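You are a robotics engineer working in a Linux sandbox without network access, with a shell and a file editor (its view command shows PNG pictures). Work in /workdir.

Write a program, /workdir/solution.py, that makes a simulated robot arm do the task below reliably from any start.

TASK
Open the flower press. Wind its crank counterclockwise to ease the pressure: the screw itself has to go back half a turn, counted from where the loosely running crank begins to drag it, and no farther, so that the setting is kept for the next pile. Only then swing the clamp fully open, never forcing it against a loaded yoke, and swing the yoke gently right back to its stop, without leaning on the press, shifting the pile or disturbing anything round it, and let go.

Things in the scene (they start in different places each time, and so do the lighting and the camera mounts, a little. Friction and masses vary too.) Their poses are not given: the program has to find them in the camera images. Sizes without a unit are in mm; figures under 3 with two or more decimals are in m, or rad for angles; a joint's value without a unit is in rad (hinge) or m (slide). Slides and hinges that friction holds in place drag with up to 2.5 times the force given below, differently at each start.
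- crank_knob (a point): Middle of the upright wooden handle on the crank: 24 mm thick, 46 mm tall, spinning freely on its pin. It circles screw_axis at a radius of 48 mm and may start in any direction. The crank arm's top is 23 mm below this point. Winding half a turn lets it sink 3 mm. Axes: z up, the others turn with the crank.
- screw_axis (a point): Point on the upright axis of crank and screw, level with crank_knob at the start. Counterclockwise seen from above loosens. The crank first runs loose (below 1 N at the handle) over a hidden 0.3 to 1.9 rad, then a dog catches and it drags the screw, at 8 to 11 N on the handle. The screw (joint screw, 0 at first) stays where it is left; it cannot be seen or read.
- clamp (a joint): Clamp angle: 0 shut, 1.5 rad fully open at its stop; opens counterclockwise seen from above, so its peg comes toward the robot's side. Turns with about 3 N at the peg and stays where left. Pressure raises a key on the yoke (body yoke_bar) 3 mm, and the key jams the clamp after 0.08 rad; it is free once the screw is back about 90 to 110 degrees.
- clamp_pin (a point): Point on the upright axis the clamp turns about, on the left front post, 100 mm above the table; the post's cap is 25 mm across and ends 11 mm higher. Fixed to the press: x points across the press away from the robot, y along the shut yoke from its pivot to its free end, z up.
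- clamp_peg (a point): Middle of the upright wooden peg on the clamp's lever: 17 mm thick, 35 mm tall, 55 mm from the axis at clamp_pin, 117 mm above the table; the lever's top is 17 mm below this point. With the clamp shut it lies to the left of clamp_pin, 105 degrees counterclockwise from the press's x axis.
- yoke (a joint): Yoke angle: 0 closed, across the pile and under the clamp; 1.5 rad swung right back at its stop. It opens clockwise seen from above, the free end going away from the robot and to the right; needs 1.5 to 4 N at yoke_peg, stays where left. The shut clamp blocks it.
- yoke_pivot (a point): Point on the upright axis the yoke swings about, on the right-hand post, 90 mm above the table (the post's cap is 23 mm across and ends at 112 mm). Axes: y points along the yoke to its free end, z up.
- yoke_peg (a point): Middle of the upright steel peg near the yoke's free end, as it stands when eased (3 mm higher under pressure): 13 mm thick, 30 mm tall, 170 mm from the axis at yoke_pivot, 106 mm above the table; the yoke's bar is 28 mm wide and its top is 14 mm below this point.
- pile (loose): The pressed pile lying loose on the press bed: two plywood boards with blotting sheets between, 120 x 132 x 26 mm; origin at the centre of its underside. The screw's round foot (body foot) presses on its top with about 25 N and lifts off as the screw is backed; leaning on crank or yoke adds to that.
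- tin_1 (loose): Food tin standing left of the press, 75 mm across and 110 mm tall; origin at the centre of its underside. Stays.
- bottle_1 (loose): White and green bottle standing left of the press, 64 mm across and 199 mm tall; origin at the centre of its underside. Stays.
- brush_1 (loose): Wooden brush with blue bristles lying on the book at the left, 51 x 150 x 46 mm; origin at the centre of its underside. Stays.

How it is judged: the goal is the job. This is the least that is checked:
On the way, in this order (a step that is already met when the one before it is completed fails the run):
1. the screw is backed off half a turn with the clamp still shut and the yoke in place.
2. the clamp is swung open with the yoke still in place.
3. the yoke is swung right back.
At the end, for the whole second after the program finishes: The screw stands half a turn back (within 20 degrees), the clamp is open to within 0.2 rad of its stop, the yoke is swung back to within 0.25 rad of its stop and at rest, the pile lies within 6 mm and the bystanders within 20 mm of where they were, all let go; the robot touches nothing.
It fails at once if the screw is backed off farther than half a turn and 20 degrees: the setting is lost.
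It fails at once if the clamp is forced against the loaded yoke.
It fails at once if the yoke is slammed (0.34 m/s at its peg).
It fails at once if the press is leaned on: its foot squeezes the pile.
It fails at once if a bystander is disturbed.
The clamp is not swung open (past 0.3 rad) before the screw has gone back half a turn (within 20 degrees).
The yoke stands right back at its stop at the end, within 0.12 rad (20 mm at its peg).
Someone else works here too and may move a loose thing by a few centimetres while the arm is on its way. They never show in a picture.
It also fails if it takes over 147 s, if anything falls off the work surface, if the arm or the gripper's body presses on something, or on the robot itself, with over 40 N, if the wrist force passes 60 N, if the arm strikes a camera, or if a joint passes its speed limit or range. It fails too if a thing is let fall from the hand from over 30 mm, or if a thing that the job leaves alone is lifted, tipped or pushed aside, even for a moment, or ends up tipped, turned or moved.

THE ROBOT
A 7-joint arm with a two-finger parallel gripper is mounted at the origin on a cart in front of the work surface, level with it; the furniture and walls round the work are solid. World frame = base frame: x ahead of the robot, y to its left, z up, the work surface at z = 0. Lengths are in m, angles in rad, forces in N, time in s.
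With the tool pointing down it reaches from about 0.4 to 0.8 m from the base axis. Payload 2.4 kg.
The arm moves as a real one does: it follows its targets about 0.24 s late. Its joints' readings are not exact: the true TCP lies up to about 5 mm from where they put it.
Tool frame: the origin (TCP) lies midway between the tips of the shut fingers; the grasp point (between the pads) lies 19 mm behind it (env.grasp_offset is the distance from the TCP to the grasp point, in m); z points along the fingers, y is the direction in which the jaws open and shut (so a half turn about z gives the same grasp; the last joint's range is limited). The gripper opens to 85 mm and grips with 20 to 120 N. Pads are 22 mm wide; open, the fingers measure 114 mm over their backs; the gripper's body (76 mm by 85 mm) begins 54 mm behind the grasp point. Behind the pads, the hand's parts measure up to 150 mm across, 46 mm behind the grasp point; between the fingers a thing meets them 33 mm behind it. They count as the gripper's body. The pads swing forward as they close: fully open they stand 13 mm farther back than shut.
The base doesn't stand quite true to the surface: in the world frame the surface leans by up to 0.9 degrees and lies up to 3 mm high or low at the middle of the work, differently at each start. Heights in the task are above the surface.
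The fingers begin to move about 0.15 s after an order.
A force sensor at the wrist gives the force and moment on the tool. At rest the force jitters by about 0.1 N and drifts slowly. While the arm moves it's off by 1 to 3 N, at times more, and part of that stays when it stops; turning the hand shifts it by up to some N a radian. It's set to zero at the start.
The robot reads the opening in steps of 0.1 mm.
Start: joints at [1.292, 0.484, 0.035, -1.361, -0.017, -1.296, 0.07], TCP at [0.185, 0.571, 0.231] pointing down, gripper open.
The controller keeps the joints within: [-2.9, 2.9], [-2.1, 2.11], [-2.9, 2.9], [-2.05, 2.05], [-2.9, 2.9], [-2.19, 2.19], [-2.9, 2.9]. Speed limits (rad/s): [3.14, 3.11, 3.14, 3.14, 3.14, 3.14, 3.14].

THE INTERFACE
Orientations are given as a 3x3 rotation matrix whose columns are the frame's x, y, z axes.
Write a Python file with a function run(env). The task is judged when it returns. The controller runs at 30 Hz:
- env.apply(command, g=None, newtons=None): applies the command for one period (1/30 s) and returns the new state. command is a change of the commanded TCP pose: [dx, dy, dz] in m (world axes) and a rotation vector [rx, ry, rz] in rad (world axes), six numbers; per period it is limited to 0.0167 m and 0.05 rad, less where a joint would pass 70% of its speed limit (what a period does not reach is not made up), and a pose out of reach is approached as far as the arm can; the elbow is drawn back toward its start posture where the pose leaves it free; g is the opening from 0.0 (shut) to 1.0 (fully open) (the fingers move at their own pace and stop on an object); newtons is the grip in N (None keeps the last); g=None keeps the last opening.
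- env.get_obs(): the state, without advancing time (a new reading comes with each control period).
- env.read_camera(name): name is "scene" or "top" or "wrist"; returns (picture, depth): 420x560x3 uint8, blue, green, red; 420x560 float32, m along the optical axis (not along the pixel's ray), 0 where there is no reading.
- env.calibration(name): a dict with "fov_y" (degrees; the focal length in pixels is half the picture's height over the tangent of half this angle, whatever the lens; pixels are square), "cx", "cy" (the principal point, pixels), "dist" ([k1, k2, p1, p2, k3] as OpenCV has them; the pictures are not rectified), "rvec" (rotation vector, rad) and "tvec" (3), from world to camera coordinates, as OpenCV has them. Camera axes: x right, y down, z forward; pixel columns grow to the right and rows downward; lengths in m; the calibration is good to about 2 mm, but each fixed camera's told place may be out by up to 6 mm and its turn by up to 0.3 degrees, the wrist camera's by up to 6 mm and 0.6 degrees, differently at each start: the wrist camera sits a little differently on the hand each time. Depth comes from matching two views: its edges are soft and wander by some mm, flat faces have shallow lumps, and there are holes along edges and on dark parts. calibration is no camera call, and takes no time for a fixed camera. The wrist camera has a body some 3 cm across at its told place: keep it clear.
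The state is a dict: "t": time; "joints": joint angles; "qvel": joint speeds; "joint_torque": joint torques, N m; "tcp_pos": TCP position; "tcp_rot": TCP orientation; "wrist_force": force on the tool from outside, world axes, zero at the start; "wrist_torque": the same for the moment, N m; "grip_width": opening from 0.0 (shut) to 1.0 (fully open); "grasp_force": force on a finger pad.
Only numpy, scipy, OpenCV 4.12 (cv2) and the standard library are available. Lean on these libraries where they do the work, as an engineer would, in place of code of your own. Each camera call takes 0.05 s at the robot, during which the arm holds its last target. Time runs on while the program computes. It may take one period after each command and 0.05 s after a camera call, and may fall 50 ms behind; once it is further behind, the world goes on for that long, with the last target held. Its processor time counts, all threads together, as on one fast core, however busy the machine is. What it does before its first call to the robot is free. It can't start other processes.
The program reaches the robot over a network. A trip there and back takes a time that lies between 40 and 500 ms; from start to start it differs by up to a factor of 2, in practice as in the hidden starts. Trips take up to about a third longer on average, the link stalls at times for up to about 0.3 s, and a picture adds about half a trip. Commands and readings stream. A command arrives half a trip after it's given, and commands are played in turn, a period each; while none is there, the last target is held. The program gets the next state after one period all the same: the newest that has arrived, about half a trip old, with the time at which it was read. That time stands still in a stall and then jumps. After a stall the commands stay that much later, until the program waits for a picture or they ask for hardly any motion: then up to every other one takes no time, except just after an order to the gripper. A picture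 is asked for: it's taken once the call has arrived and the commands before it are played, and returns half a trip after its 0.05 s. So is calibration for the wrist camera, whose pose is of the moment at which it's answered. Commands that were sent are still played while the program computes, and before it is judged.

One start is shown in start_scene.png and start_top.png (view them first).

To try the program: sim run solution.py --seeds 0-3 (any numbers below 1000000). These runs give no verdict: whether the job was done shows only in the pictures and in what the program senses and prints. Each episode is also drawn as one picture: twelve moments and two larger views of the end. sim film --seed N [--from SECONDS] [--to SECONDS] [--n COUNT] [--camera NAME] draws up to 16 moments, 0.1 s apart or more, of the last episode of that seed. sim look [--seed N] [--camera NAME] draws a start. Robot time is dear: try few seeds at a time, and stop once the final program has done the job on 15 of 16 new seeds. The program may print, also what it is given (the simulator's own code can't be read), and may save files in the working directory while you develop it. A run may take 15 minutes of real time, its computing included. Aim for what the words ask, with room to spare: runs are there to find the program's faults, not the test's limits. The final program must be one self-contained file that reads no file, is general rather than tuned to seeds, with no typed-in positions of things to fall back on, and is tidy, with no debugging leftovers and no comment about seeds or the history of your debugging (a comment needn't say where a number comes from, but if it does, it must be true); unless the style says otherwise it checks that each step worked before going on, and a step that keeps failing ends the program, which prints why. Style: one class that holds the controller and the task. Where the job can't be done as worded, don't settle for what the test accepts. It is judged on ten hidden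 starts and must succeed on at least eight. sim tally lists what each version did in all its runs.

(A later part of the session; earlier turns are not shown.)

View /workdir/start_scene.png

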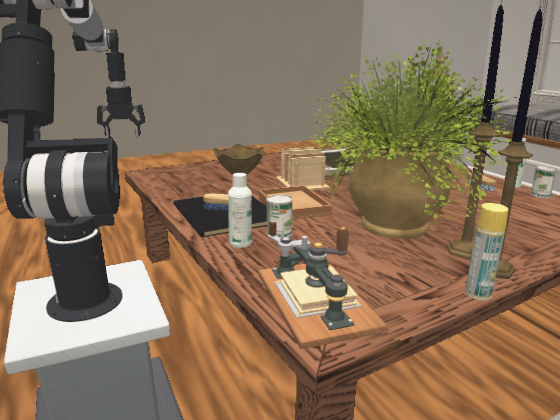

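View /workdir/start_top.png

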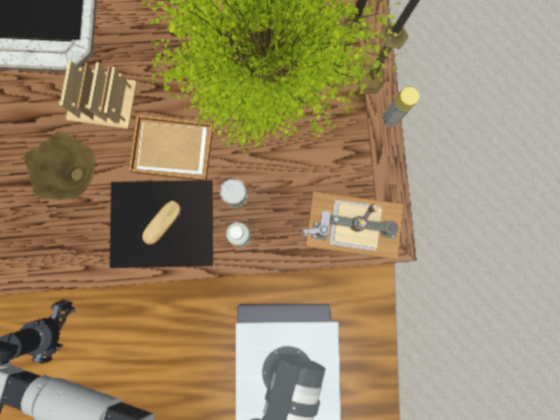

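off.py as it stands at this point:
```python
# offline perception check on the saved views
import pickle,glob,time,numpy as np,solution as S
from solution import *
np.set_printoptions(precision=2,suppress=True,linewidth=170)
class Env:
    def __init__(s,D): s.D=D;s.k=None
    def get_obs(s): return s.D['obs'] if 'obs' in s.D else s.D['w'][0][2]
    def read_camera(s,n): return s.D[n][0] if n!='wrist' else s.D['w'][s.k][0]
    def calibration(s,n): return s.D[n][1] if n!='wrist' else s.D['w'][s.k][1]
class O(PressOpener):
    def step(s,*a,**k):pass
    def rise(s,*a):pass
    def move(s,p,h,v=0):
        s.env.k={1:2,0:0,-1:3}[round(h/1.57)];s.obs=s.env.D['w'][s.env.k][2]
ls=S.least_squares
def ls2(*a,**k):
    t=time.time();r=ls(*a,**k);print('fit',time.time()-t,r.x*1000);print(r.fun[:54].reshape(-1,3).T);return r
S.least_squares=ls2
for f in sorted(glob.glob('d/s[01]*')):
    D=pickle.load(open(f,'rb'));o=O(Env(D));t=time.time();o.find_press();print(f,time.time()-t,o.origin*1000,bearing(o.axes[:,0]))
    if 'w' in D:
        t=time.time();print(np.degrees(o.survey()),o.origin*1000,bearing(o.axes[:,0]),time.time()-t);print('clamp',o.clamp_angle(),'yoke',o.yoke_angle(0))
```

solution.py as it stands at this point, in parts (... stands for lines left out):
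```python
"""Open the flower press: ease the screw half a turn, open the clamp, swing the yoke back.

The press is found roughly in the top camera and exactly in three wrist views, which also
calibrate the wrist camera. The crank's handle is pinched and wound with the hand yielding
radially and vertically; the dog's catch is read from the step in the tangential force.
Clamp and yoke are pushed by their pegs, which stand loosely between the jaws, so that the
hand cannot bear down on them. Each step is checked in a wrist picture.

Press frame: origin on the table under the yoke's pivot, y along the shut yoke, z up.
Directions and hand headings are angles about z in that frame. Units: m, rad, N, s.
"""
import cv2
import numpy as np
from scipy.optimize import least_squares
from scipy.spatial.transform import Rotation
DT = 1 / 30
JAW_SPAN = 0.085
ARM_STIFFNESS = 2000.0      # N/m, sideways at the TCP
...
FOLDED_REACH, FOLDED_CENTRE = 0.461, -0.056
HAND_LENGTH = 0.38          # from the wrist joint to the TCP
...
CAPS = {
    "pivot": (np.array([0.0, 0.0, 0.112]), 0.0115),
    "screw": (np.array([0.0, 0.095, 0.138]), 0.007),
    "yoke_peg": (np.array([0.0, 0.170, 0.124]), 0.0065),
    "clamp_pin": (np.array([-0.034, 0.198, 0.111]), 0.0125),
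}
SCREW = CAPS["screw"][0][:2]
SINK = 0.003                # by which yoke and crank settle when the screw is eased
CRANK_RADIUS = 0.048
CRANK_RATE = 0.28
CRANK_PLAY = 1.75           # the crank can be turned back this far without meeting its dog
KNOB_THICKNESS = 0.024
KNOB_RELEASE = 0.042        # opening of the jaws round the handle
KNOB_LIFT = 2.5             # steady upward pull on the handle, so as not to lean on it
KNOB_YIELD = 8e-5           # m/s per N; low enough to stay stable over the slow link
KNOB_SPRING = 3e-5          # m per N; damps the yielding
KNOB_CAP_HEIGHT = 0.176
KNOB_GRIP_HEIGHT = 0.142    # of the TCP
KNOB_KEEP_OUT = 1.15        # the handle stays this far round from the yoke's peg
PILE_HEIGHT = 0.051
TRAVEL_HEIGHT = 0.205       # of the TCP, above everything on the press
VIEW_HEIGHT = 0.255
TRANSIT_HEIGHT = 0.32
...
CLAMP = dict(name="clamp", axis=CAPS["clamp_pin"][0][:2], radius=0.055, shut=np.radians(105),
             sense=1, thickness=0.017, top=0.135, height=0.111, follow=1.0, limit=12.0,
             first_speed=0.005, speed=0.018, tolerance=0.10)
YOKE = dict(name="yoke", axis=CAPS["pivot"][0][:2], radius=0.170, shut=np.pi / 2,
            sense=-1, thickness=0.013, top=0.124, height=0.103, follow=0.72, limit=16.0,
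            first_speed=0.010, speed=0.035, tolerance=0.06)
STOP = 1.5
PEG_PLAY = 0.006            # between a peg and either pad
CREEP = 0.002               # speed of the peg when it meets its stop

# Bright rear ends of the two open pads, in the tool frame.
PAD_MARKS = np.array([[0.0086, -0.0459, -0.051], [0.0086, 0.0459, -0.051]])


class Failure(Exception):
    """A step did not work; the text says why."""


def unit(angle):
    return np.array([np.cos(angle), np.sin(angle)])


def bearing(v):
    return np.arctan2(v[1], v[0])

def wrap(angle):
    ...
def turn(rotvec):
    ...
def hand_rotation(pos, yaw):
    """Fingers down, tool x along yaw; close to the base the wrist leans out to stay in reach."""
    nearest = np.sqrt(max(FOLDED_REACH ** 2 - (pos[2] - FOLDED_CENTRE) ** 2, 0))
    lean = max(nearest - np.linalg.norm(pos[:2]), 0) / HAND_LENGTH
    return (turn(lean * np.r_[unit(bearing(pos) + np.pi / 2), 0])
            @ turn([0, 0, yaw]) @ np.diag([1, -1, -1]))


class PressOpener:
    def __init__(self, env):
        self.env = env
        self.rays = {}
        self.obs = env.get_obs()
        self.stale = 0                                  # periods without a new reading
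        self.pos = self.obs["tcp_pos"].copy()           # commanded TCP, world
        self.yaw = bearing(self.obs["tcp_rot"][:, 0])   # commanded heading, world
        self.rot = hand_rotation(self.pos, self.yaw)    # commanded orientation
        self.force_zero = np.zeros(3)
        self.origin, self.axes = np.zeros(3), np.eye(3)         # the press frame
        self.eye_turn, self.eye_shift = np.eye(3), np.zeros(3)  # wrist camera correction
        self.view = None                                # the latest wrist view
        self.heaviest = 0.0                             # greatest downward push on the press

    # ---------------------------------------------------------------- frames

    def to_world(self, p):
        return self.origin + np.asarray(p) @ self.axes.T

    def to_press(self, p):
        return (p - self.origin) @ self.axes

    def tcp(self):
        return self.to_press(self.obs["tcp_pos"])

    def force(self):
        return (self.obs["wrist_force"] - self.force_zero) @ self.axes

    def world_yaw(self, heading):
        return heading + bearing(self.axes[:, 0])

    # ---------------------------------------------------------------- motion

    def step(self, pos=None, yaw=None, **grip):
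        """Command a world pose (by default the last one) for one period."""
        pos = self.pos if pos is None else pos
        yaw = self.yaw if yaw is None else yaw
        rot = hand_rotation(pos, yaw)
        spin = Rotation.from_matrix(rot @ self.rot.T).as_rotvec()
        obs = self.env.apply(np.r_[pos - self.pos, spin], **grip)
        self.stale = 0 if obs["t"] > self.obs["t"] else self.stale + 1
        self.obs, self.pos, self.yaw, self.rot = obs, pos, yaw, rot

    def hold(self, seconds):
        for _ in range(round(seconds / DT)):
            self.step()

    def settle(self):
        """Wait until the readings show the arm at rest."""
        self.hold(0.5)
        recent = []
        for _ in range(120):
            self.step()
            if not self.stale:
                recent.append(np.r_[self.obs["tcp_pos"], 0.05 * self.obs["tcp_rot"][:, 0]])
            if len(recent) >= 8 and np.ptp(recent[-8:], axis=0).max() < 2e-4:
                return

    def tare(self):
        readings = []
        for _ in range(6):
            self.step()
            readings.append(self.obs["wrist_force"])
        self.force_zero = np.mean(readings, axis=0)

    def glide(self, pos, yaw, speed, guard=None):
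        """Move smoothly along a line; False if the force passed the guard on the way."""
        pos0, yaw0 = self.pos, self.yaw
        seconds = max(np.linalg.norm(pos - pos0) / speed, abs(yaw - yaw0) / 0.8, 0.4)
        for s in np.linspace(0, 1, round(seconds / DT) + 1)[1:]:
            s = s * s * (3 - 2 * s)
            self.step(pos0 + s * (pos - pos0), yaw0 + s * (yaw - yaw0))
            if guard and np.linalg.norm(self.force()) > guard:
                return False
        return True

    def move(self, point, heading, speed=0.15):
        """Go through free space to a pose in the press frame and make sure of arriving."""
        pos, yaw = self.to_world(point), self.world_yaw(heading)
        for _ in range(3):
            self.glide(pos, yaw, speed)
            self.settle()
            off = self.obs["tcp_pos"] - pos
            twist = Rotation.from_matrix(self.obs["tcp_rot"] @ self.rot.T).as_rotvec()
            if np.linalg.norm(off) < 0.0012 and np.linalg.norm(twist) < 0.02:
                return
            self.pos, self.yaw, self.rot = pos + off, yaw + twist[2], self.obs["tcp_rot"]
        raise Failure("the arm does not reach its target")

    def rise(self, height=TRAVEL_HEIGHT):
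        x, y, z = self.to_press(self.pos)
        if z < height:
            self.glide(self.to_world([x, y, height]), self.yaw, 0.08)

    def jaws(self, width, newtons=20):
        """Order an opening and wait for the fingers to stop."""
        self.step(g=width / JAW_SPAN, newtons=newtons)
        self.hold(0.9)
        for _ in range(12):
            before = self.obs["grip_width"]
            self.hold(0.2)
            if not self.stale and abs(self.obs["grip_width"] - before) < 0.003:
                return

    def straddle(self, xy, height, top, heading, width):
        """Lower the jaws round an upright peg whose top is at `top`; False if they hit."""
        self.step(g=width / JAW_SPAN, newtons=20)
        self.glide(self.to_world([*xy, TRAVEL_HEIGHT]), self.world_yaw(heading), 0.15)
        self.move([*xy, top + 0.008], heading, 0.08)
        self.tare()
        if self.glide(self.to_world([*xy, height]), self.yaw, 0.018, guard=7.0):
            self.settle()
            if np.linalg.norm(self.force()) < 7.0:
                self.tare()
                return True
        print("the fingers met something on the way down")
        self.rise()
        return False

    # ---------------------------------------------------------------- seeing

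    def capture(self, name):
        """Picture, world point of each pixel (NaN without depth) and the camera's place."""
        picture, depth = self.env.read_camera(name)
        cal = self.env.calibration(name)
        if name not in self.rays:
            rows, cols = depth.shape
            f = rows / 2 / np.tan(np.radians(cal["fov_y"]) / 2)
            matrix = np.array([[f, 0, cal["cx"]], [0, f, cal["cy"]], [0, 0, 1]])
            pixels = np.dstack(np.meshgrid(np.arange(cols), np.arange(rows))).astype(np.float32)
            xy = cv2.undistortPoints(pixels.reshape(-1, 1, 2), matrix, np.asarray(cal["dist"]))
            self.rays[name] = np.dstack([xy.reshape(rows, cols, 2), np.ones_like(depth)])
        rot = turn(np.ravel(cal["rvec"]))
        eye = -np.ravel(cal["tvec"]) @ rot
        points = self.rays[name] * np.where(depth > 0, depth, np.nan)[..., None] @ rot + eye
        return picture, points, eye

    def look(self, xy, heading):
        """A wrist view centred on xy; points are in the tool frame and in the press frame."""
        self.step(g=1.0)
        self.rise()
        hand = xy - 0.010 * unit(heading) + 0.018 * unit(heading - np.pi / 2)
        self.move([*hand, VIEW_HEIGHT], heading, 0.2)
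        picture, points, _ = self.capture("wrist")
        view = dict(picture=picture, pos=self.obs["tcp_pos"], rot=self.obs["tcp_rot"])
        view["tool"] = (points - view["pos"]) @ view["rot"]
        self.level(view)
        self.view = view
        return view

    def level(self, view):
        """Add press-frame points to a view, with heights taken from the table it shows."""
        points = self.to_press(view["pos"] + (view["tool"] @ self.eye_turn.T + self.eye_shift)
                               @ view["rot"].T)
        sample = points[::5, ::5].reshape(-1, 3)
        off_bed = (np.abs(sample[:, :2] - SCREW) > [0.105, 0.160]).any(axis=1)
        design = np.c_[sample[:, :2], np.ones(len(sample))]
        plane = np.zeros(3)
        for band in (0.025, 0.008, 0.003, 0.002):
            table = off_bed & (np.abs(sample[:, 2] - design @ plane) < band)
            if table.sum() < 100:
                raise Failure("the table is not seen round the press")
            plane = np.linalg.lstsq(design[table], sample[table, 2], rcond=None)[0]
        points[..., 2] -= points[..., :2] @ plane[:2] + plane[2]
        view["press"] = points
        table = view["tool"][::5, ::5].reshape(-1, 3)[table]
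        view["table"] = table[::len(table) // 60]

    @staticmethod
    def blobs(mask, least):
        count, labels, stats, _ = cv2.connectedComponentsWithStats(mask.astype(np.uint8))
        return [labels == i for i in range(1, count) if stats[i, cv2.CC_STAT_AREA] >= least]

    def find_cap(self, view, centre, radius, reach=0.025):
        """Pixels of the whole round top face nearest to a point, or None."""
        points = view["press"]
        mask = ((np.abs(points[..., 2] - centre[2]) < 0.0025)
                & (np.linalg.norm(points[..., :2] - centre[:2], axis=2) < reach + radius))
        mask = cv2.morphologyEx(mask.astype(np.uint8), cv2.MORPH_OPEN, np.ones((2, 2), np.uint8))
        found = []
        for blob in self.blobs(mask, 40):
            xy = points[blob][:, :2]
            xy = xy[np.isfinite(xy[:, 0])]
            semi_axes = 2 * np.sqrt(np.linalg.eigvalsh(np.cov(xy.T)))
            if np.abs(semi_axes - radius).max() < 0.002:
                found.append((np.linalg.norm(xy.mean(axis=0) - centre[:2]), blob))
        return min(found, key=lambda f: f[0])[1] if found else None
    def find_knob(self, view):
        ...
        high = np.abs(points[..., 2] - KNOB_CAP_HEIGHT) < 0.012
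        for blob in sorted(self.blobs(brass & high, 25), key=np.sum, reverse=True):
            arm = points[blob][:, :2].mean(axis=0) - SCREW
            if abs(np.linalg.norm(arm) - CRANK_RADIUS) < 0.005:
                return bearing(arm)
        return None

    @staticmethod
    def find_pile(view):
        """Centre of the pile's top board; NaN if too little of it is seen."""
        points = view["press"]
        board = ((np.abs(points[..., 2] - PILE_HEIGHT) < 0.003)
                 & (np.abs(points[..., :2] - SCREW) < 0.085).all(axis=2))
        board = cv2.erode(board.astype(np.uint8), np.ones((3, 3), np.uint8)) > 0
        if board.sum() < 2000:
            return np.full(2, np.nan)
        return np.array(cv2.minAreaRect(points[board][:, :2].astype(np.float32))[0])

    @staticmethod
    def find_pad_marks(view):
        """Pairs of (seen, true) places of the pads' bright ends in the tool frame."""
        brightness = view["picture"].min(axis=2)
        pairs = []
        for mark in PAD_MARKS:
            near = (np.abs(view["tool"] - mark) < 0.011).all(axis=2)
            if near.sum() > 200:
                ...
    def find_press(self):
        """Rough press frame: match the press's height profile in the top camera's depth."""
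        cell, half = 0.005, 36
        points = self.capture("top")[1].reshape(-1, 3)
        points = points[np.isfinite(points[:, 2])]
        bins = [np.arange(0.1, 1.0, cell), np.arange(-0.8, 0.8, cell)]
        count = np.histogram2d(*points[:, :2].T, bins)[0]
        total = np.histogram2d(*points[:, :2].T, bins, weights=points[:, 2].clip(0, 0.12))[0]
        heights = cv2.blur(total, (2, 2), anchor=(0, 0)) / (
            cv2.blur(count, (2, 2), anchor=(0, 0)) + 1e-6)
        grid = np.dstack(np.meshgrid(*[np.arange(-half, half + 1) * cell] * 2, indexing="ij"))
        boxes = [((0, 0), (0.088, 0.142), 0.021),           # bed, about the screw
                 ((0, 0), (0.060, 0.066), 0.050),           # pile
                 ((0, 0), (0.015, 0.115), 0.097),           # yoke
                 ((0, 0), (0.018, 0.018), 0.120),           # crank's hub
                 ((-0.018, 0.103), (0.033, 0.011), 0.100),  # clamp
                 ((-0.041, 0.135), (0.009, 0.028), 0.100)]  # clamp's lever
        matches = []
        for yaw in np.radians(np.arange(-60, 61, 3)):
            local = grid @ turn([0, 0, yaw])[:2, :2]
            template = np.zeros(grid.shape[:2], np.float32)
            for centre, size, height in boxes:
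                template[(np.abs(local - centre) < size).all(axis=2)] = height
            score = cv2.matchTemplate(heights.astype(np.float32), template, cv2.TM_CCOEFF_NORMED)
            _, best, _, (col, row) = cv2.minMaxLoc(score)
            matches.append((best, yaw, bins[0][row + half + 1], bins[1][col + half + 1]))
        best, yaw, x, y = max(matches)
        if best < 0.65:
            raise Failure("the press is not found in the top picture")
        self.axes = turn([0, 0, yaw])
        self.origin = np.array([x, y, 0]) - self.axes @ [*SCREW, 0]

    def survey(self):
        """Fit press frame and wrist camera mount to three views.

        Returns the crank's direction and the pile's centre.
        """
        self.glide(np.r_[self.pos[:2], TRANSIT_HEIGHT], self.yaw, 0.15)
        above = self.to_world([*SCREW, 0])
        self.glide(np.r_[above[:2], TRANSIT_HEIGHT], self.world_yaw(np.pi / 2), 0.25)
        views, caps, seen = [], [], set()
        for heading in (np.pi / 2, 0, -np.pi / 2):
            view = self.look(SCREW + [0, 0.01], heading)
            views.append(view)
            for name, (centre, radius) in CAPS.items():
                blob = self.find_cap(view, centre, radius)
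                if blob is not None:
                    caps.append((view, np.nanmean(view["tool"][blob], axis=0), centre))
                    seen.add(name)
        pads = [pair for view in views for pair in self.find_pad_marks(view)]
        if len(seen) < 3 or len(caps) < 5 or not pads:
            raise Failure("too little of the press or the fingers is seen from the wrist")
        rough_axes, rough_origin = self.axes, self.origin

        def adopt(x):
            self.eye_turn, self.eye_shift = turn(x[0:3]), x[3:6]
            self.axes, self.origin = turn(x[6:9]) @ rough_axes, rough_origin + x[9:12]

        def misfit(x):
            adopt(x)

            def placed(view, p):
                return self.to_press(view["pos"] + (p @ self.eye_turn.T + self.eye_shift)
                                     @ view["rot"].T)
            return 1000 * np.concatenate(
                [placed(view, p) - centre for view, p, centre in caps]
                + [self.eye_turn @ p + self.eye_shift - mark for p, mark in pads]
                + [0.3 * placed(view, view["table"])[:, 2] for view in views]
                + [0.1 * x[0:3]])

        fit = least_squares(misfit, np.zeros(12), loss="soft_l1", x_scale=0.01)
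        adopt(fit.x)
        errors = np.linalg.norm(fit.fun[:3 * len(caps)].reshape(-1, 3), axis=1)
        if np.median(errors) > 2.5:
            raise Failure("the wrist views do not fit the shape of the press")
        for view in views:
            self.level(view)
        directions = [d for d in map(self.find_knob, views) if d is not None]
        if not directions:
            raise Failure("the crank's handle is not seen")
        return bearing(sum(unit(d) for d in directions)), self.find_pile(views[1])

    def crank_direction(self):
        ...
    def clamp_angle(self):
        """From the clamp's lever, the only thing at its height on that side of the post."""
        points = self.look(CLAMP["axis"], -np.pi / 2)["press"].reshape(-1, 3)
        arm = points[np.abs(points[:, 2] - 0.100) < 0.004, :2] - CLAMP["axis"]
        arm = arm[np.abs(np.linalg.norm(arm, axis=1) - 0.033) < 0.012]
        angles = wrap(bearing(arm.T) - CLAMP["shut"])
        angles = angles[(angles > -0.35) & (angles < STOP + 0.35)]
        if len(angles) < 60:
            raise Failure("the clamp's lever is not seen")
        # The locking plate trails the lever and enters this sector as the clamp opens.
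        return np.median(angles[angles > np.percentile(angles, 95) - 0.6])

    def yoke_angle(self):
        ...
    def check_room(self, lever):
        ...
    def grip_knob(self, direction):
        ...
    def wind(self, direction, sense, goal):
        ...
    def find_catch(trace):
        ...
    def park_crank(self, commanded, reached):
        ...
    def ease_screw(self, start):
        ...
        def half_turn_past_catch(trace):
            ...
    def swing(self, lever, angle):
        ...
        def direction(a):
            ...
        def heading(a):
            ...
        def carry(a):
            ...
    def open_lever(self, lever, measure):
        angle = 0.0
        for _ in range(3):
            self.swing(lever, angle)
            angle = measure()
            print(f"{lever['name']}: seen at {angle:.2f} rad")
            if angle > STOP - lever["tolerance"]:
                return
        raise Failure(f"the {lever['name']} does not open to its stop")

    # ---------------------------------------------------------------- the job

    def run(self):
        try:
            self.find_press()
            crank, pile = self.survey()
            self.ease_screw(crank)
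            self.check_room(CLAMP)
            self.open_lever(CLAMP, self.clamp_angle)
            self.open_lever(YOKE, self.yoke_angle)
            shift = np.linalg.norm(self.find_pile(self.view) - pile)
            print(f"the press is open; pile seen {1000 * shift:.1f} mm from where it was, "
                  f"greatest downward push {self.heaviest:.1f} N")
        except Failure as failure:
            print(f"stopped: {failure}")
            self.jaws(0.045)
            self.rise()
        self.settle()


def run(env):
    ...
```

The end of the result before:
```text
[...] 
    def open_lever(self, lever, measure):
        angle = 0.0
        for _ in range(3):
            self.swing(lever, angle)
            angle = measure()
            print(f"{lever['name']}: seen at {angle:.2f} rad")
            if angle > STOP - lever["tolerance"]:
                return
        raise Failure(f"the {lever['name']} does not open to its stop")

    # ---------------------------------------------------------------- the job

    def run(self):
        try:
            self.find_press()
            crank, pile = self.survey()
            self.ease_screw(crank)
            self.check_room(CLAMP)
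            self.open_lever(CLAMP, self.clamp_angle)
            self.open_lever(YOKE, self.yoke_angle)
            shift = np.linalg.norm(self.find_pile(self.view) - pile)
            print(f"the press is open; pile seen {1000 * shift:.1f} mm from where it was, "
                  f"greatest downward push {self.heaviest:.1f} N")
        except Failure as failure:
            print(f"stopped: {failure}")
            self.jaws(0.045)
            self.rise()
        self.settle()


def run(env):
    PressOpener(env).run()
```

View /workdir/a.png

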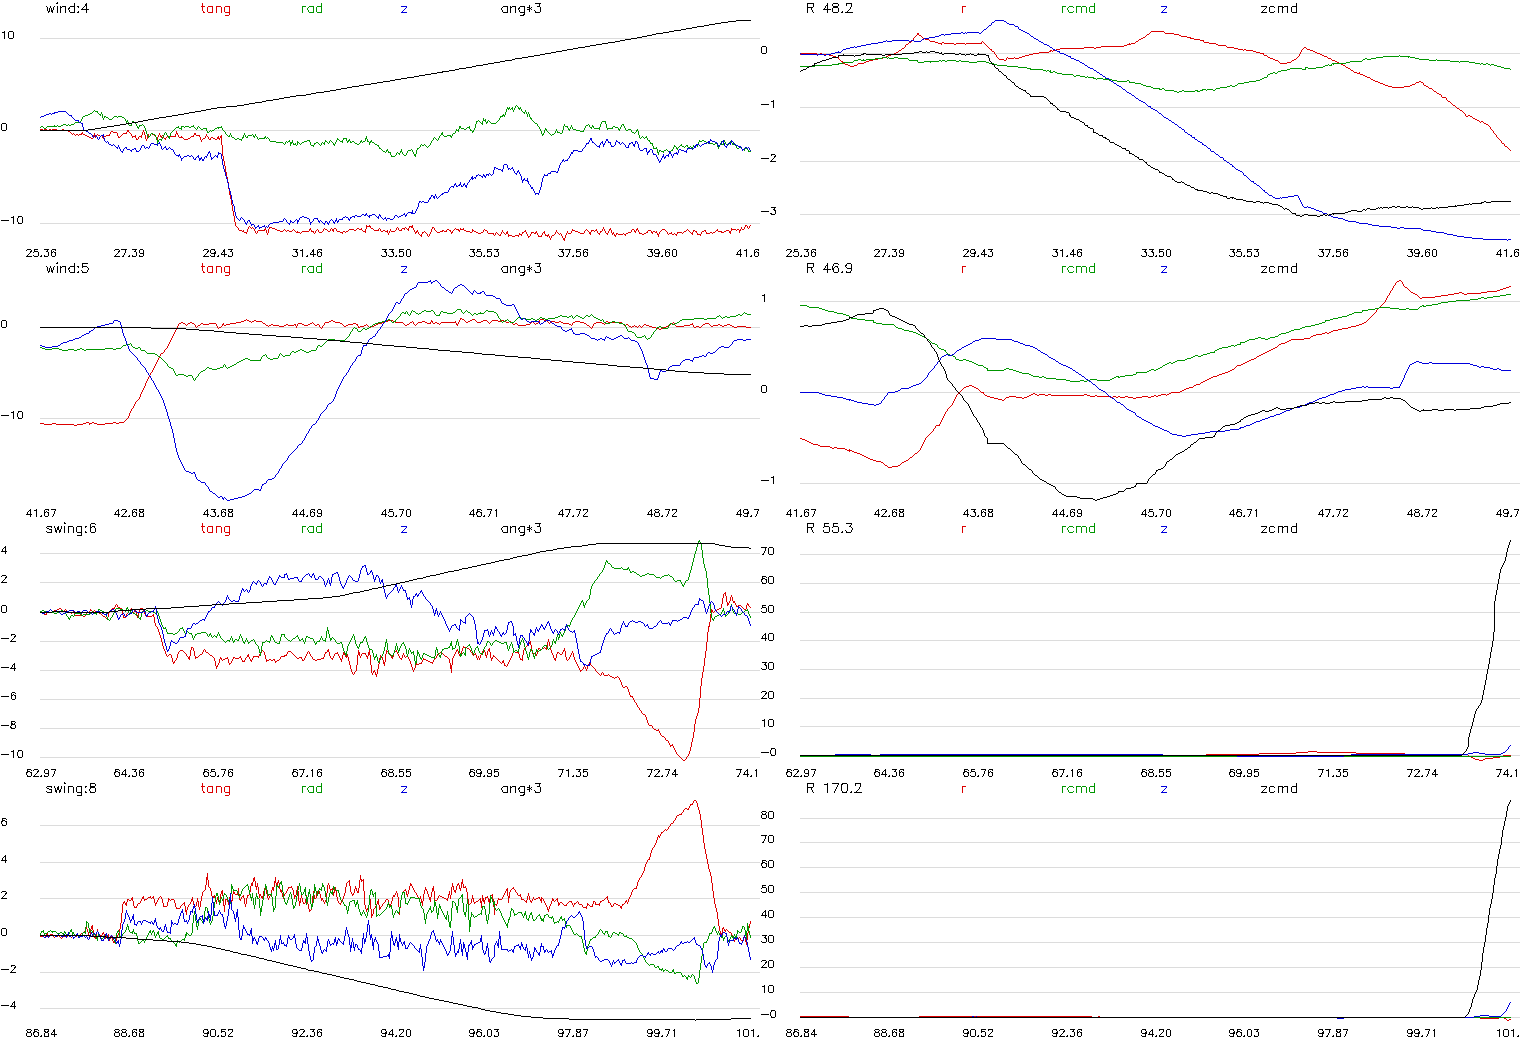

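```bash
cd /workdir; python3 - <<'E'
s=open('solution.py').read()
def rep(a,b):
    global s
    assert s.count(a)==1,a
    s=s.replace(a,b)
rep('''class Failure(Exception):
    """A step did not work; the text says why."""


''','')
s=s.replace('raise Failure(','raise RuntimeError(').replace('except Failure as','except RuntimeError as')
rep("class PressOpener:\n",'class PressOpener:\n    """Controller and task. A step that does not work raises RuntimeError with the reason."""\n\n')
rep("and exactly in three","and finely in three")
rep("hand cannot bear down on them.","hand hardly bears on them.")
rep('''"""Picture, world point of each pixel (NaN without depth) and the camera's place."""''','''"""A picture and the world point of each pixel (NaN without depth)."""''')
rep('''        eye = -np.ravel(cal["tvec"]) @ rot
        points = self.rays[name] * np.where(depth > 0, depth, np.nan)[..., None] @ rot + eye
        return picture, points, eye
''','''        points = self.rays[name] * np.where(depth > 0, depth, np.nan)[..., None]
        return picture, (points - np.ravel(cal["tvec"])) @ rot
''')
rep("picture, points, _ = self","picture, points = self")
rep('''    def rise(self, height=TRAVEL_HEIGHT):
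        x, y, z = self.to_press(self.pos)
        if z < height:
            self.glide(self.to_world([x, y, height]), self.yaw, 0.08)''','''    def rise(self):
        x, y, z = self.to_press(self.pos)
        if z < TRAVEL_HEIGHT - 0.001:
            self.glide(self.to_world([x, y, TRAVEL_HEIGHT]), self.yaw, 0.08)''')
rep("def move(self, point, heading, speed=0.15)","def move(self, point, heading, speed)")
rep("""From the clamp's lever, the only thing at its height on that side of the post.""","""From the points at the height of the clamp's lever, in a ring round its post.""")
rep('''    def run(self):
        try:
            self.find_press()
            crank, pile = self.survey()
''','''    @staticmethod
    def twice(step):
        """Give a looking step a second try."""
        try:
            return step()
        except RuntimeError as failure:
            print(f"looking again: {failure}")
            return step()

    def run(self):
        try:
            self.twice(self.find_press)
            crank, pile = self.twice(self.survey)
''')
rep("angle = measure()","angle = self.twice(measure)")
open('solution.py','w').write(s)
E
python3 - <<'E'
import re
src=open('/workdir/solution.py').read().replace("        if best < 0.65:","        print('score',best)\n        if best < 0.65:").replace("        rough_axes, rough","        print('caps',len(caps),len(pads))\n        rough_axes, rough")
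open('/tmp/solution.py','w').write(src)
E
sed 's/^S.least_squares=ls2//; s/np.degrees(o.survey())/o.survey()/; s/o.yoke_angle(0)/0/' off.py > /tmp/off.py; python3 /tmp/off.py; awk 'length>100' solution.py; sim run solution.py --seeds 100-103
```

```text
score 0.9320732951164246
d/s0_1799218722513.pkl 0.48096561431884766 [ 484.75 -252.92    0.  ] 0.20943951023931953
score 0.9301873445510864
d/s0_1799218722640.pkl 0.38406848907470703 [ 449.97 -314.87    0.  ] 0.05235987755982989
score 0.9382293224334717
d/s0_1799218723077.pkl 0.32465505599975586 [ 460.25 -302.92    0.  ] -0.20943951023931953
score 0.9349579811096191
d/s0_1799218723670.pkl 0.35793161392211914 [ 445.14 -303.83    0.  ] -0.15707963267948966
score 0.9349579811096191
d/s1_45704.pkl 0.2572145462036133 [ 445.14 -303.83    0.  ] -0.15707963267948966
caps 11 6
(np.float64(0.17626186280306583), array([0. , 0.1])) [ 432.48 -303.59   -6.72] -0.17442558449546147 1.7510337829589844
clamp -0.008677470752664895 yoke 0
score 0.9320732951164246
d/s1_45777.pkl 0.33275461196899414 [ 484.75 -252.92    0.  ] 0.20943951023931953
caps 11 6
(np.float64(-0.17025694354205212), array([-0.  ,  0.09])) [ 481.07 -264.13   -2.7 ] 0.20535919016897541 1.0770390033721924
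clamp -0.014015088659114383 yoke 0
score 0.9382293224334717
d/s1_47720.pkl 0.35087037086486816 [ 460.25 -302.92    0.  ] -0.20943951023931953
caps 10 6
(np.float64(1.278309698924489), array([0. , 0.1])) [ 448.64 -304.86   -2.27] -0.20236648613682742 1.3378095626831055
clamp -0.018079924174621453 yoke 0
seed 100: ran (99.42 s, 0.63 s of it while the program computed)
  peaks (forces smoothed over 0.04 s; joint_speed as a share of its limit): {'wrist_N': 14.93, 'joint_speed': 0.37}
  printed:
    crank: loose for 1.61 rad, then seen 179 degrees past the catch
    clamp: seen at 1.51 rad
    yoke: seen at 1.50 rad
    the press is open; pile seen 1.8 mm from where it was, greatest downward push 3.0 N
seed 101: ran (106.32 s, 0.41 s of it while the program computed)
  peaks (forces smoothed over 0.04 s; joint_speed as a share of its limit): {'wrist_N': 15.24, 'joint_speed': 0.37}
  printed:
    crank: loose for 1.54 rad, then seen 175 degrees past the catch
    clamp: seen at 1.50 rad
    yoke: seen at 1.51 rad
    the press is open; pile seen 1.9 mm from where it was, greatest downward push 7.4 N
seed 102: ran (106.68 s, 0.43 s of it while the program computed)
  peaks (forces smoothed over 0.04 s; joint_speed as a share of its limit): {'wrist_N': 14.79, 'joint_speed': 0.37}
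  printed:
    crank: loose for 1.51 rad, then seen 176 degrees past the catch
    clamp: seen at 1.50 rad
    yoke: seen at 1.49 rad
    the press is open; pile seen 1.4 mm from where it was, greatest downward push 6.3 N
seed 103: ran (106.5 s, 0.6 s of it while the program computed)
  peaks (forces smoothed over 0.04 s; joint_speed as a share of its limit): {'wrist_N': 15.47, 'joint_speed': 0.38}
  printed:
    crank: loose for 1.20 rad, then seen 176 degrees past the catch
    clamp: seen at 1.48 rad
    yoke: seen at 1.50 rad
    the press is open; pile seen 1.6 mm from where it was, greatest downward push 3.1 N
seed 100 drawn, picture: /workdir/pics/film_17_100.png
seed 101 drawn, picture: /workdir/pics/film_17_101.png
seed 102 drawn, picture: /workdir/pics/film_17_102.png
seed 103 drawn, picture: /workdir/pics/film_17_103.png
4 run
```

```bash
cd /workdir; sim run solution.py --seeds 104-109
```

View /workdir/pics/film_17_101.png

```text
seed 104: ran (103.3 s, 0.55 s of it while the program computed)
  peaks (forces smoothed over 0.04 s; joint_speed as a share of its limit): {'wrist_N': 18.16, 'joint_speed': 0.37}
  printed:
    crank: loose for 0.59 rad, then seen 179 degrees past the catch
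    clamp: seen at 1.52 rad
    yoke: seen at 1.50 rad
    the press is open; pile seen 2.1 mm from where it was, greatest downward push 2.8 N
seed 105: ran (103.79 s, 0.62 s of it while the program computed)
  peaks (forces smoothed over 0.04 s; joint_speed as a share of its limit): {'wrist_N': 15.42, 'joint_speed': 0.37}
  printed:
    crank: loose for 1.46 rad, then seen 179 degrees past the catch
    clamp: seen at 1.50 rad
    yoke: seen at 1.51 rad
    the press is open; pile seen 2.8 mm from where it was, greatest downward push 2.7 N
seed 106: ran (108.86 s, 0.47 s of it while the program computed)
  peaks (forces smoothed over 0.04 s; joint_speed as a share of its limit): {'wrist_N': 18.68, 'joint_speed': 0.37}
  printed:
    crank: loose for 1.83 rad, then seen 180 degrees past the catch
    clamp: seen at 1.50 rad
    yoke: seen at 1.50 rad
    the press is open; pile seen 1.9 mm from where it was, greatest downward push 3.8 N
seed 107: ran (103.41 s, 0.38 s of it while the program computed)
  peaks (forces smoothed over 0.04 s; joint_speed as a share of its limit): {'wrist_N': 17.15, 'joint_speed': 0.38}
  printed:
    crank: loose for 0.61 rad, then seen 182 degrees past the catch
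    clamp: seen at 1.50 rad
    yoke: seen at 1.51 rad
    the press is open; pile seen 2.7 mm from where it was, greatest downward push 3.4 N
seed 108: ran (99.12 s, 0.28 s of it while the program computed)
  peaks (forces smoothed over 0.04 s; joint_speed as a share of its limit): {'wrist_N': 15.11, 'joint_speed': 0.37}
  printed:
    crank: loose for 0.93 rad, then seen 181 degrees past the catch
    clamp: seen at 1.50 rad
    yoke: seen at 1.50 rad
    the press is open; pile seen 2.2 mm from where it was, greatest downward push 4.2 N
seed 109: ran (97.75 s, 0.32 s of it while the program computed)
  peaks (forces smoothed over 0.04 s; joint_speed as a share of its limit): {'wrist_N': 15.92, 'joint_speed': 0.37}
  printed:
    crank: loose for 0.30 rad, then seen 180 degrees past the catch
    clamp: seen at 1.49 rad
    yoke: seen at 1.50 rad
    the press is open; pile seen 1.9 mm from where it was, greatest downward push 2.8 N
seed 104 drawn, picture: /workdir/pics/film_23_104.png
seed 105 drawn, picture: /workdir/pics/film_23_105.png
seed 106 drawn, picture: /workdir/pics/film_23_106.png
seed 107 drawn, picture: /workdir/pics/film_23_107.png
seed 108 drawn, picture: /workdir/pics/film_23_108.png
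seed 109 drawn, picture: /workdir/pics/film_23_109.png
6 run
```

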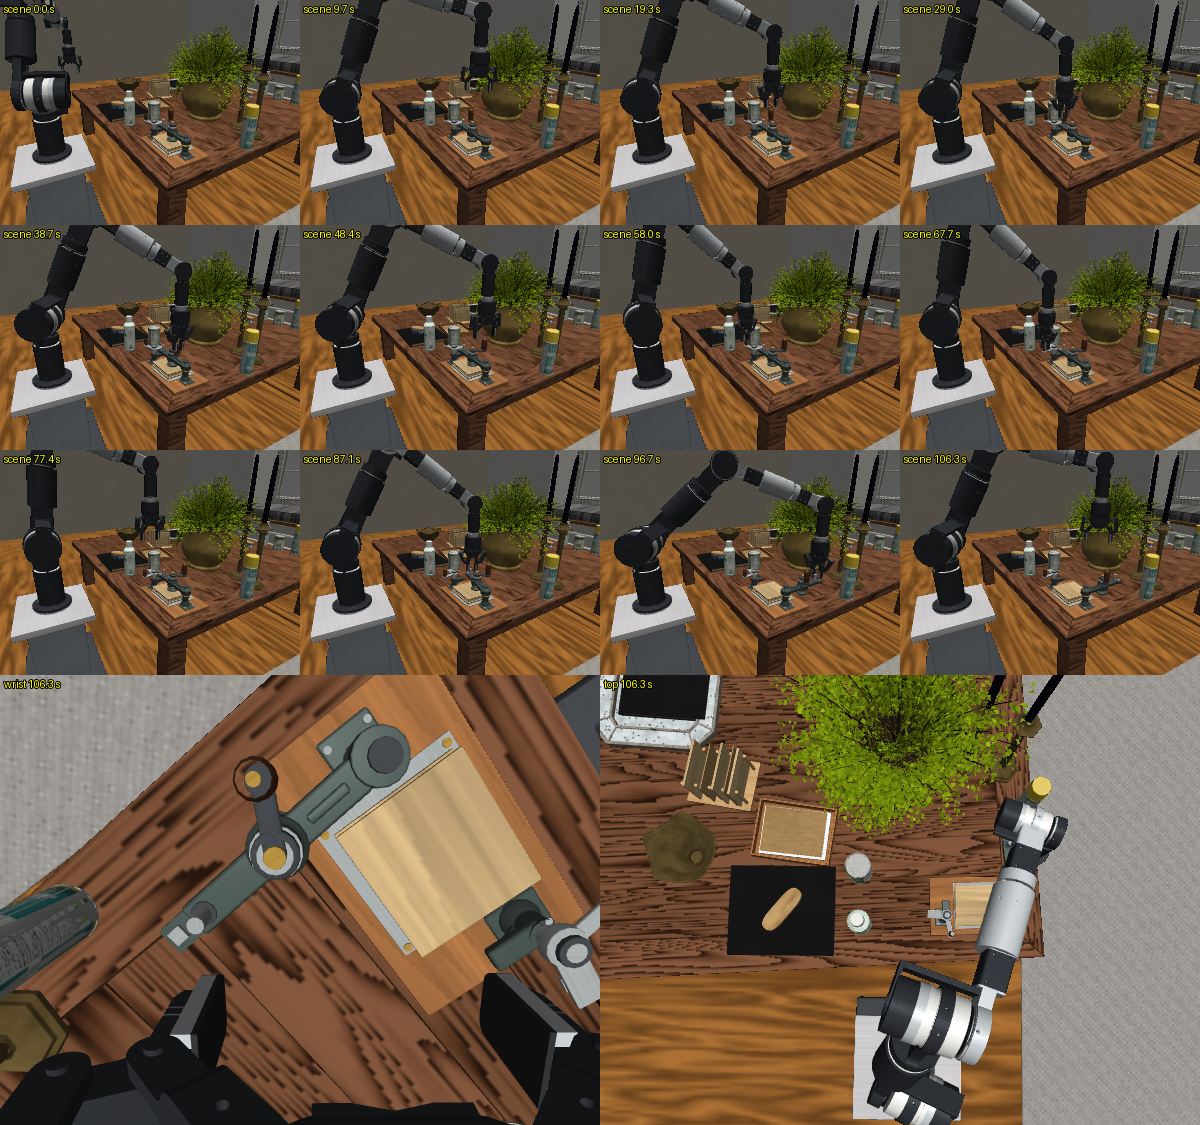

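```bash
cd /workdir; sim run solution.py --seeds 110-115; sim tally; python3 - <<'E'
import cv2,glob,numpy as np
fs=sorted(glob.glob('/workdir/pics/film_*_1[01][0-9].png'),key=lambda f:f[-7:])
o=[]
for f in fs:
    im=cv2.imread(f);o.append(np.vstack([cv2.resize(im[675:,:600],(400,300)),np.hstack([im[60:210,90:290],im[510:660,990:1190]])]))
cv2.imwrite('/workdir/a.png',np.vstack([np.hstack(o[i:i+4]) for i in range(0,16,4)]))
E
```

View /workdir/a.png

```text
seed 110: ran (106.21 s, 0.46 s of it while the program computed)
  peaks (forces smoothed over 0.04 s; joint_speed as a share of its limit): {'wrist_N': 24.18, 'joint_speed': 0.37}
  printed:
    crank: loose for 1.20 rad, then seen 180 degrees past the catch
    clamp: seen at 1.50 rad
    yoke: seen at 1.50 rad
    the press is open; pile seen 1.7 mm from where it was, greatest downward push 3.6 N
seed 111: ran (100.06 s, 0.63 s of it while the program computed)
  peaks (forces smoothed over 0.04 s; joint_speed as a share of its limit): {'wrist_N': 19.87, 'joint_speed': 0.38}
  printed:
    crank: loose for 1.59 rad, then seen 181 degrees past the catch
    clamp: seen at 1.51 rad
    yoke: seen at 1.50 rad
    the press is open; pile seen 3.1 mm from where it was, greatest downward push 2.4 N
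seed 112: ran (103.94 s, 0.42 s of it while the program computed)
  peaks (forces smoothed over 0.04 s; joint_speed as a share of its limit): {'wrist_N': 20.7, 'joint_speed': 0.37}
  printed:
    crank: loose for 0.77 rad, then seen 181 degrees past the catch
    clamp: seen at 1.49 rad
    yoke: seen at 1.50 rad
    the press is open; pile seen 2.1 mm from where it was, greatest downward push 2.6 N
seed 113: ran (98.87 s, 0.65 s of it while the program computed)
  peaks (forces smoothed over 0.04 s; joint_speed as a share of its limit): {'wrist_N': 17.69, 'joint_speed': 0.38}
  printed:
    crank: loose for 0.79 rad, then seen 180 degrees past the catch
    clamp: seen at 1.52 rad
    yoke: seen at 1.50 rad
    the press is open; pile seen 1.8 mm from where it was, greatest downward push 2.7 N
seed 114: ran (104.25 s, 0.33 s of it while the program computed)
  peaks (forces smoothed over 0.04 s; joint_speed as a share of its limit): {'wrist_N': 14.42, 'joint_speed': 0.37}
  printed:
    crank: loose for 1.72 rad, then seen 176 degrees past the catch
    clamp: seen at 1.50 rad
    yoke: seen at 1.50 rad
    the press is open; pile seen 2.6 mm from where it was, greatest downward push 4.1 N
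seed 115: ran (102.5 s, 0.35 s of it while the program computed)
  peaks (forces smoothed over 0.04 s; joint_speed as a share of its limit): {'wrist_N': 18.49, 'joint_speed': 0.38}
  printed:
    crank: loose for 1.23 rad, then seen 180 degrees past the catch
    clamp: seen at 1.50 rad
    yoke: seen at 1.50 rad
    the press is open; pile seen 3.6 mm from where it was, greatest downward push 4.5 N
seed 110 drawn, picture: /workdir/pics/film_29_110.png
seed 111 drawn, picture: /workdir/pics/film_29_111.png
seed 112 drawn, picture: /workdir/pics/film_29_112.png
seed 113 drawn, picture: /workdir/pics/film_29_113.png
seed 114 drawn, picture: /workdir/pics/film_29_114.png
seed 115 drawn, picture: /workdir/pics/film_29_115.png
6 run
version 1, p0.py: 4 runs, on seeds 0-3; peak wrist force 0 N, highest fall 0 mm, largest shift of a thing to be left alone 0 mm
version 2, p1.py: 3 runs, on seeds 0-2; peak wrist force 0 N, highest fall 0 mm, largest shift of a thing to be left alone 0 mm
version 3, dev.py: 4 runs, on seeds 0-3; peak wrist force 20 N, highest fall 0 mm, largest shift of a thing to be left alone 0 mm
version 4, dev_park.py: 1 runs, on seeds 2; peak wrist force 16 N, highest fall 0 mm, largest shift of a thing to be left alone 0 mm
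version 5, dev_park.py: 1 runs, on seeds 2; peak wrist force 19 N, highest fall 0 mm, largest shift of a thing to be left alone 0 mm
version 6, solution.py as it stands: 16 runs, on seeds 100-115; peak wrist force 24 N, highest fall 0 mm, largest shift of a thing to be left alone 0 mm
```

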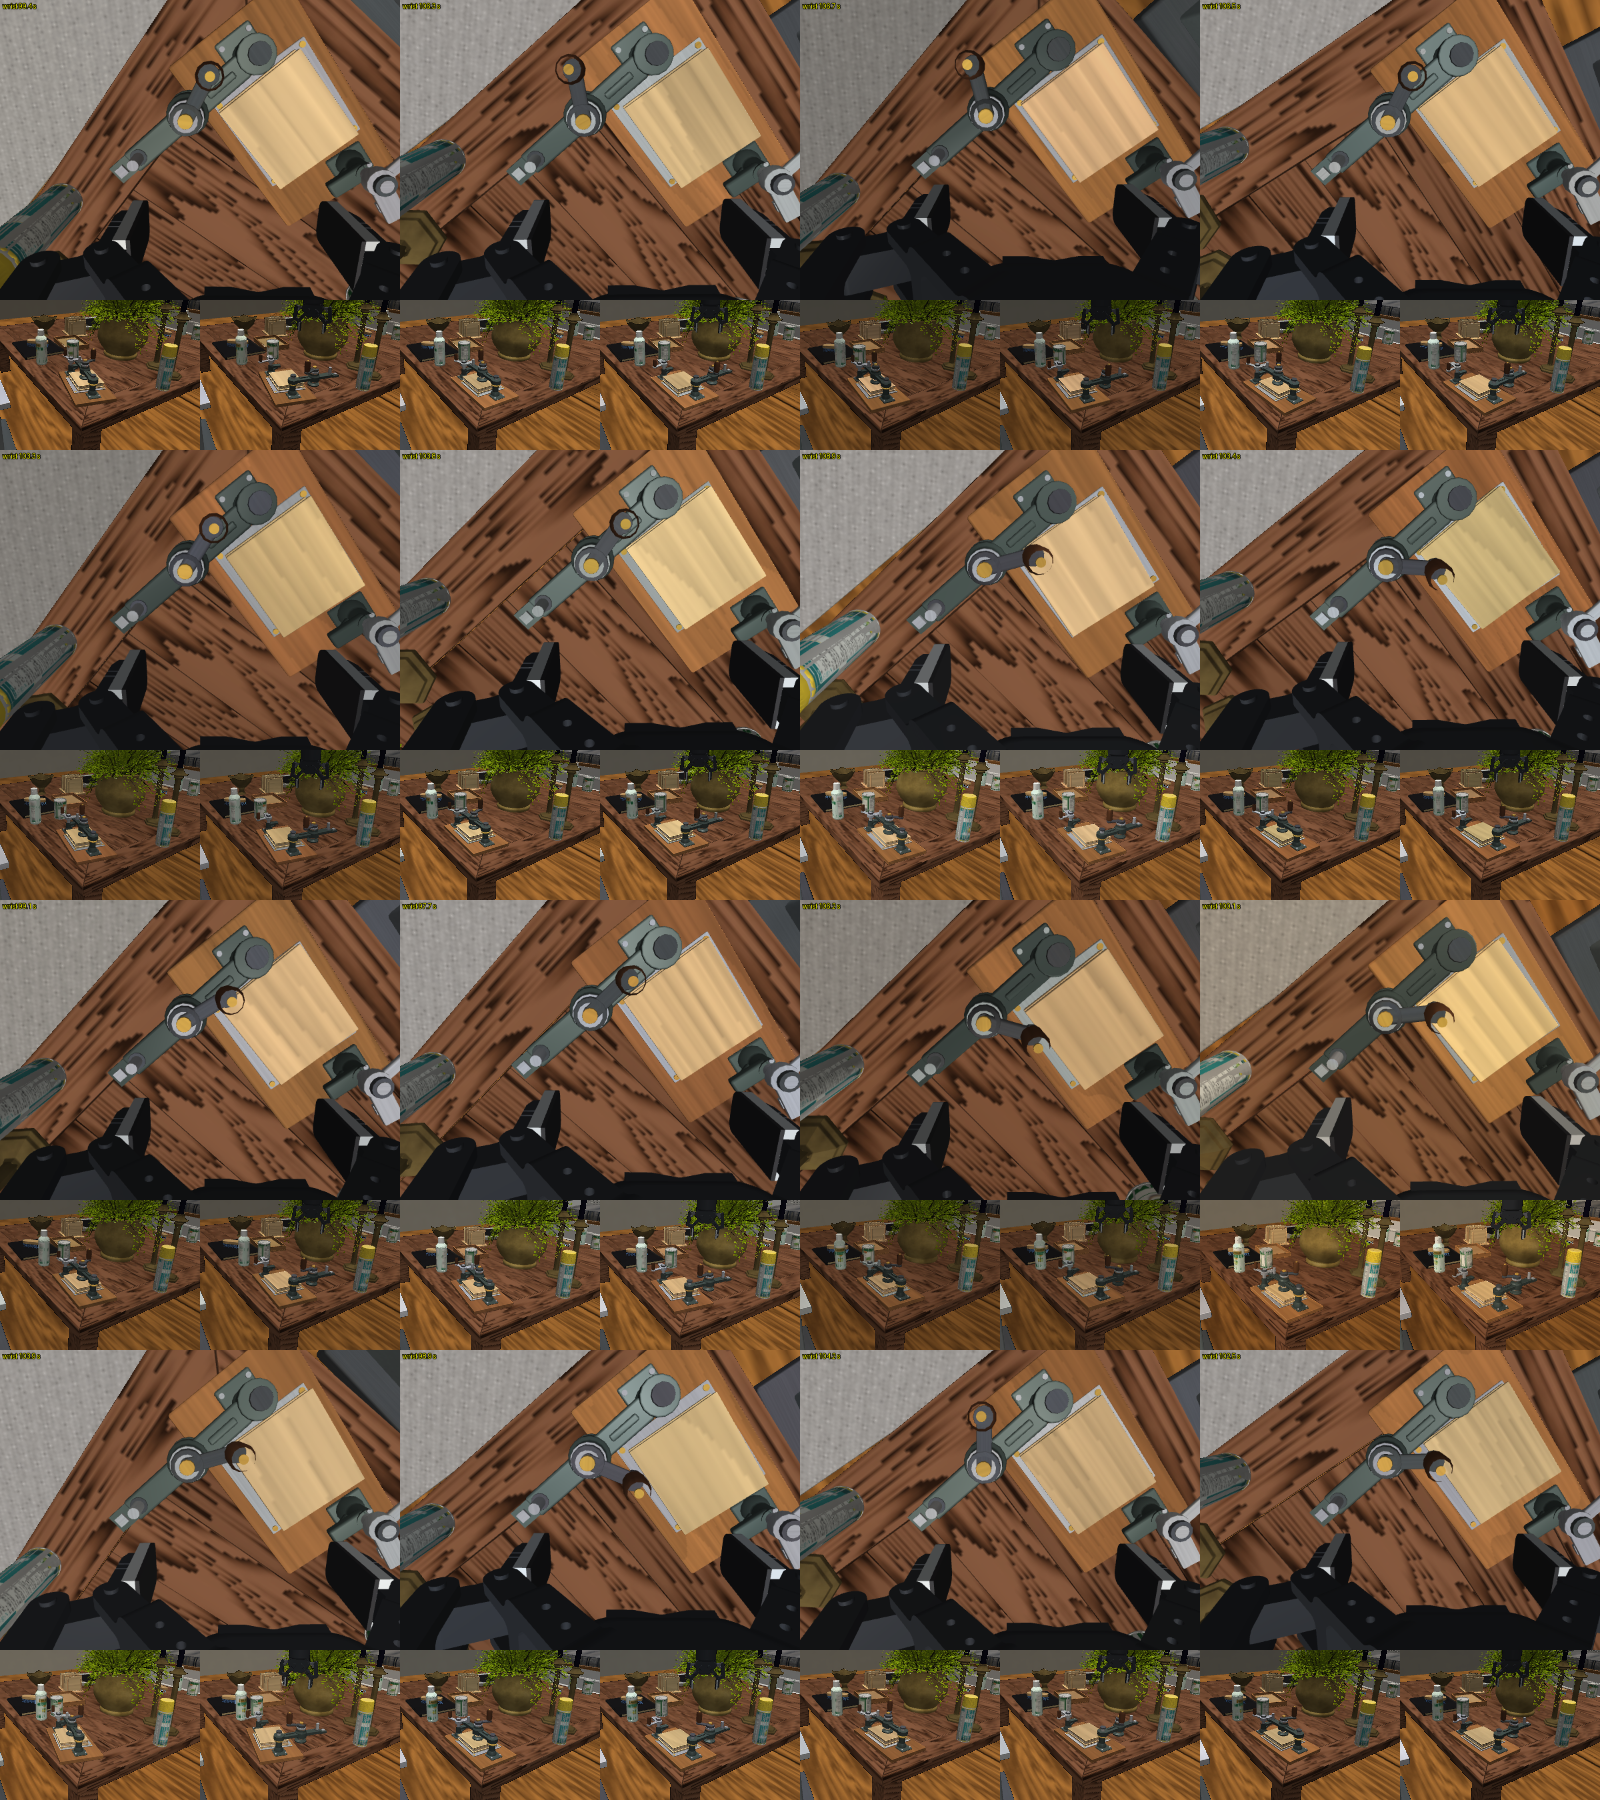

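```bash
cd /workdir; f=$(sim film --seed 115 --from 0 --to 102 --n 2 --camera scene | awk '{print $NF}'); python3 - "$f" <<'E'
import cv2,sys,numpy as np
im=cv2.imread(sys.argv[1]);print(im.shape)
cv2.imwrite('/workdir/b.png',im)
E
```

View /workdir/b.png

```text
(450, 1200, 3)
```

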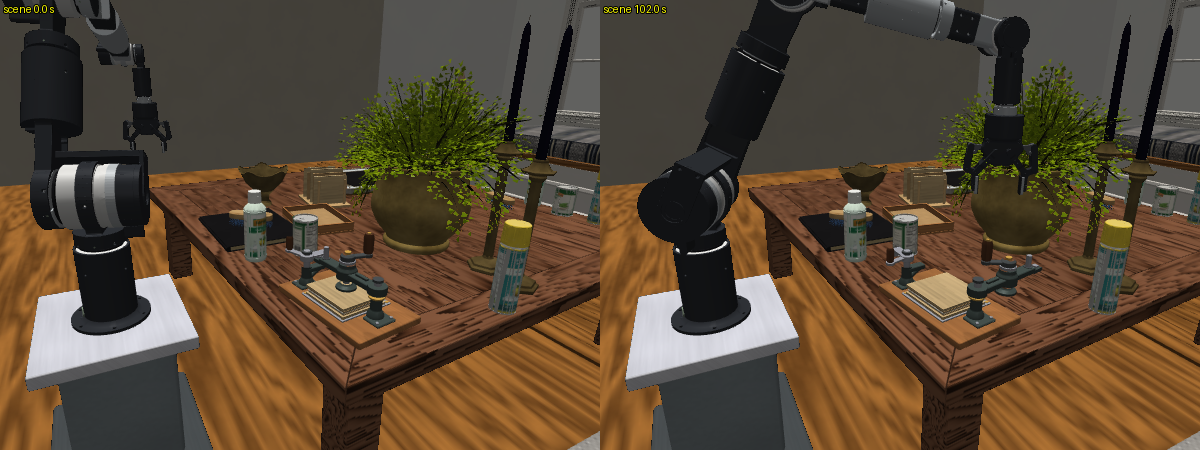

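```bash
cd /workdir; python3 - <<'E'
import cv2,numpy as np
im=cv2.imread('b.png').astype(int);a,b=im[:,:600],im[:,600:]
r=(slice(292,322),slice(304,348))
for dy in(-1,0,1): print([round(float(np.abs(a[r]-np.roll(b,(dy,dx),(0,1))[r]).mean()),1) for dx in(-1,0,1)])
E
rm -rf __pycache__; python3 -m py_compile solution.py && wc -l solution.py
```

```text
[10.4, 23.2, 31.8]
[16.6, 0.2, 16.6]
[31.9, 23.2, 9.9]
622 solution.py
```

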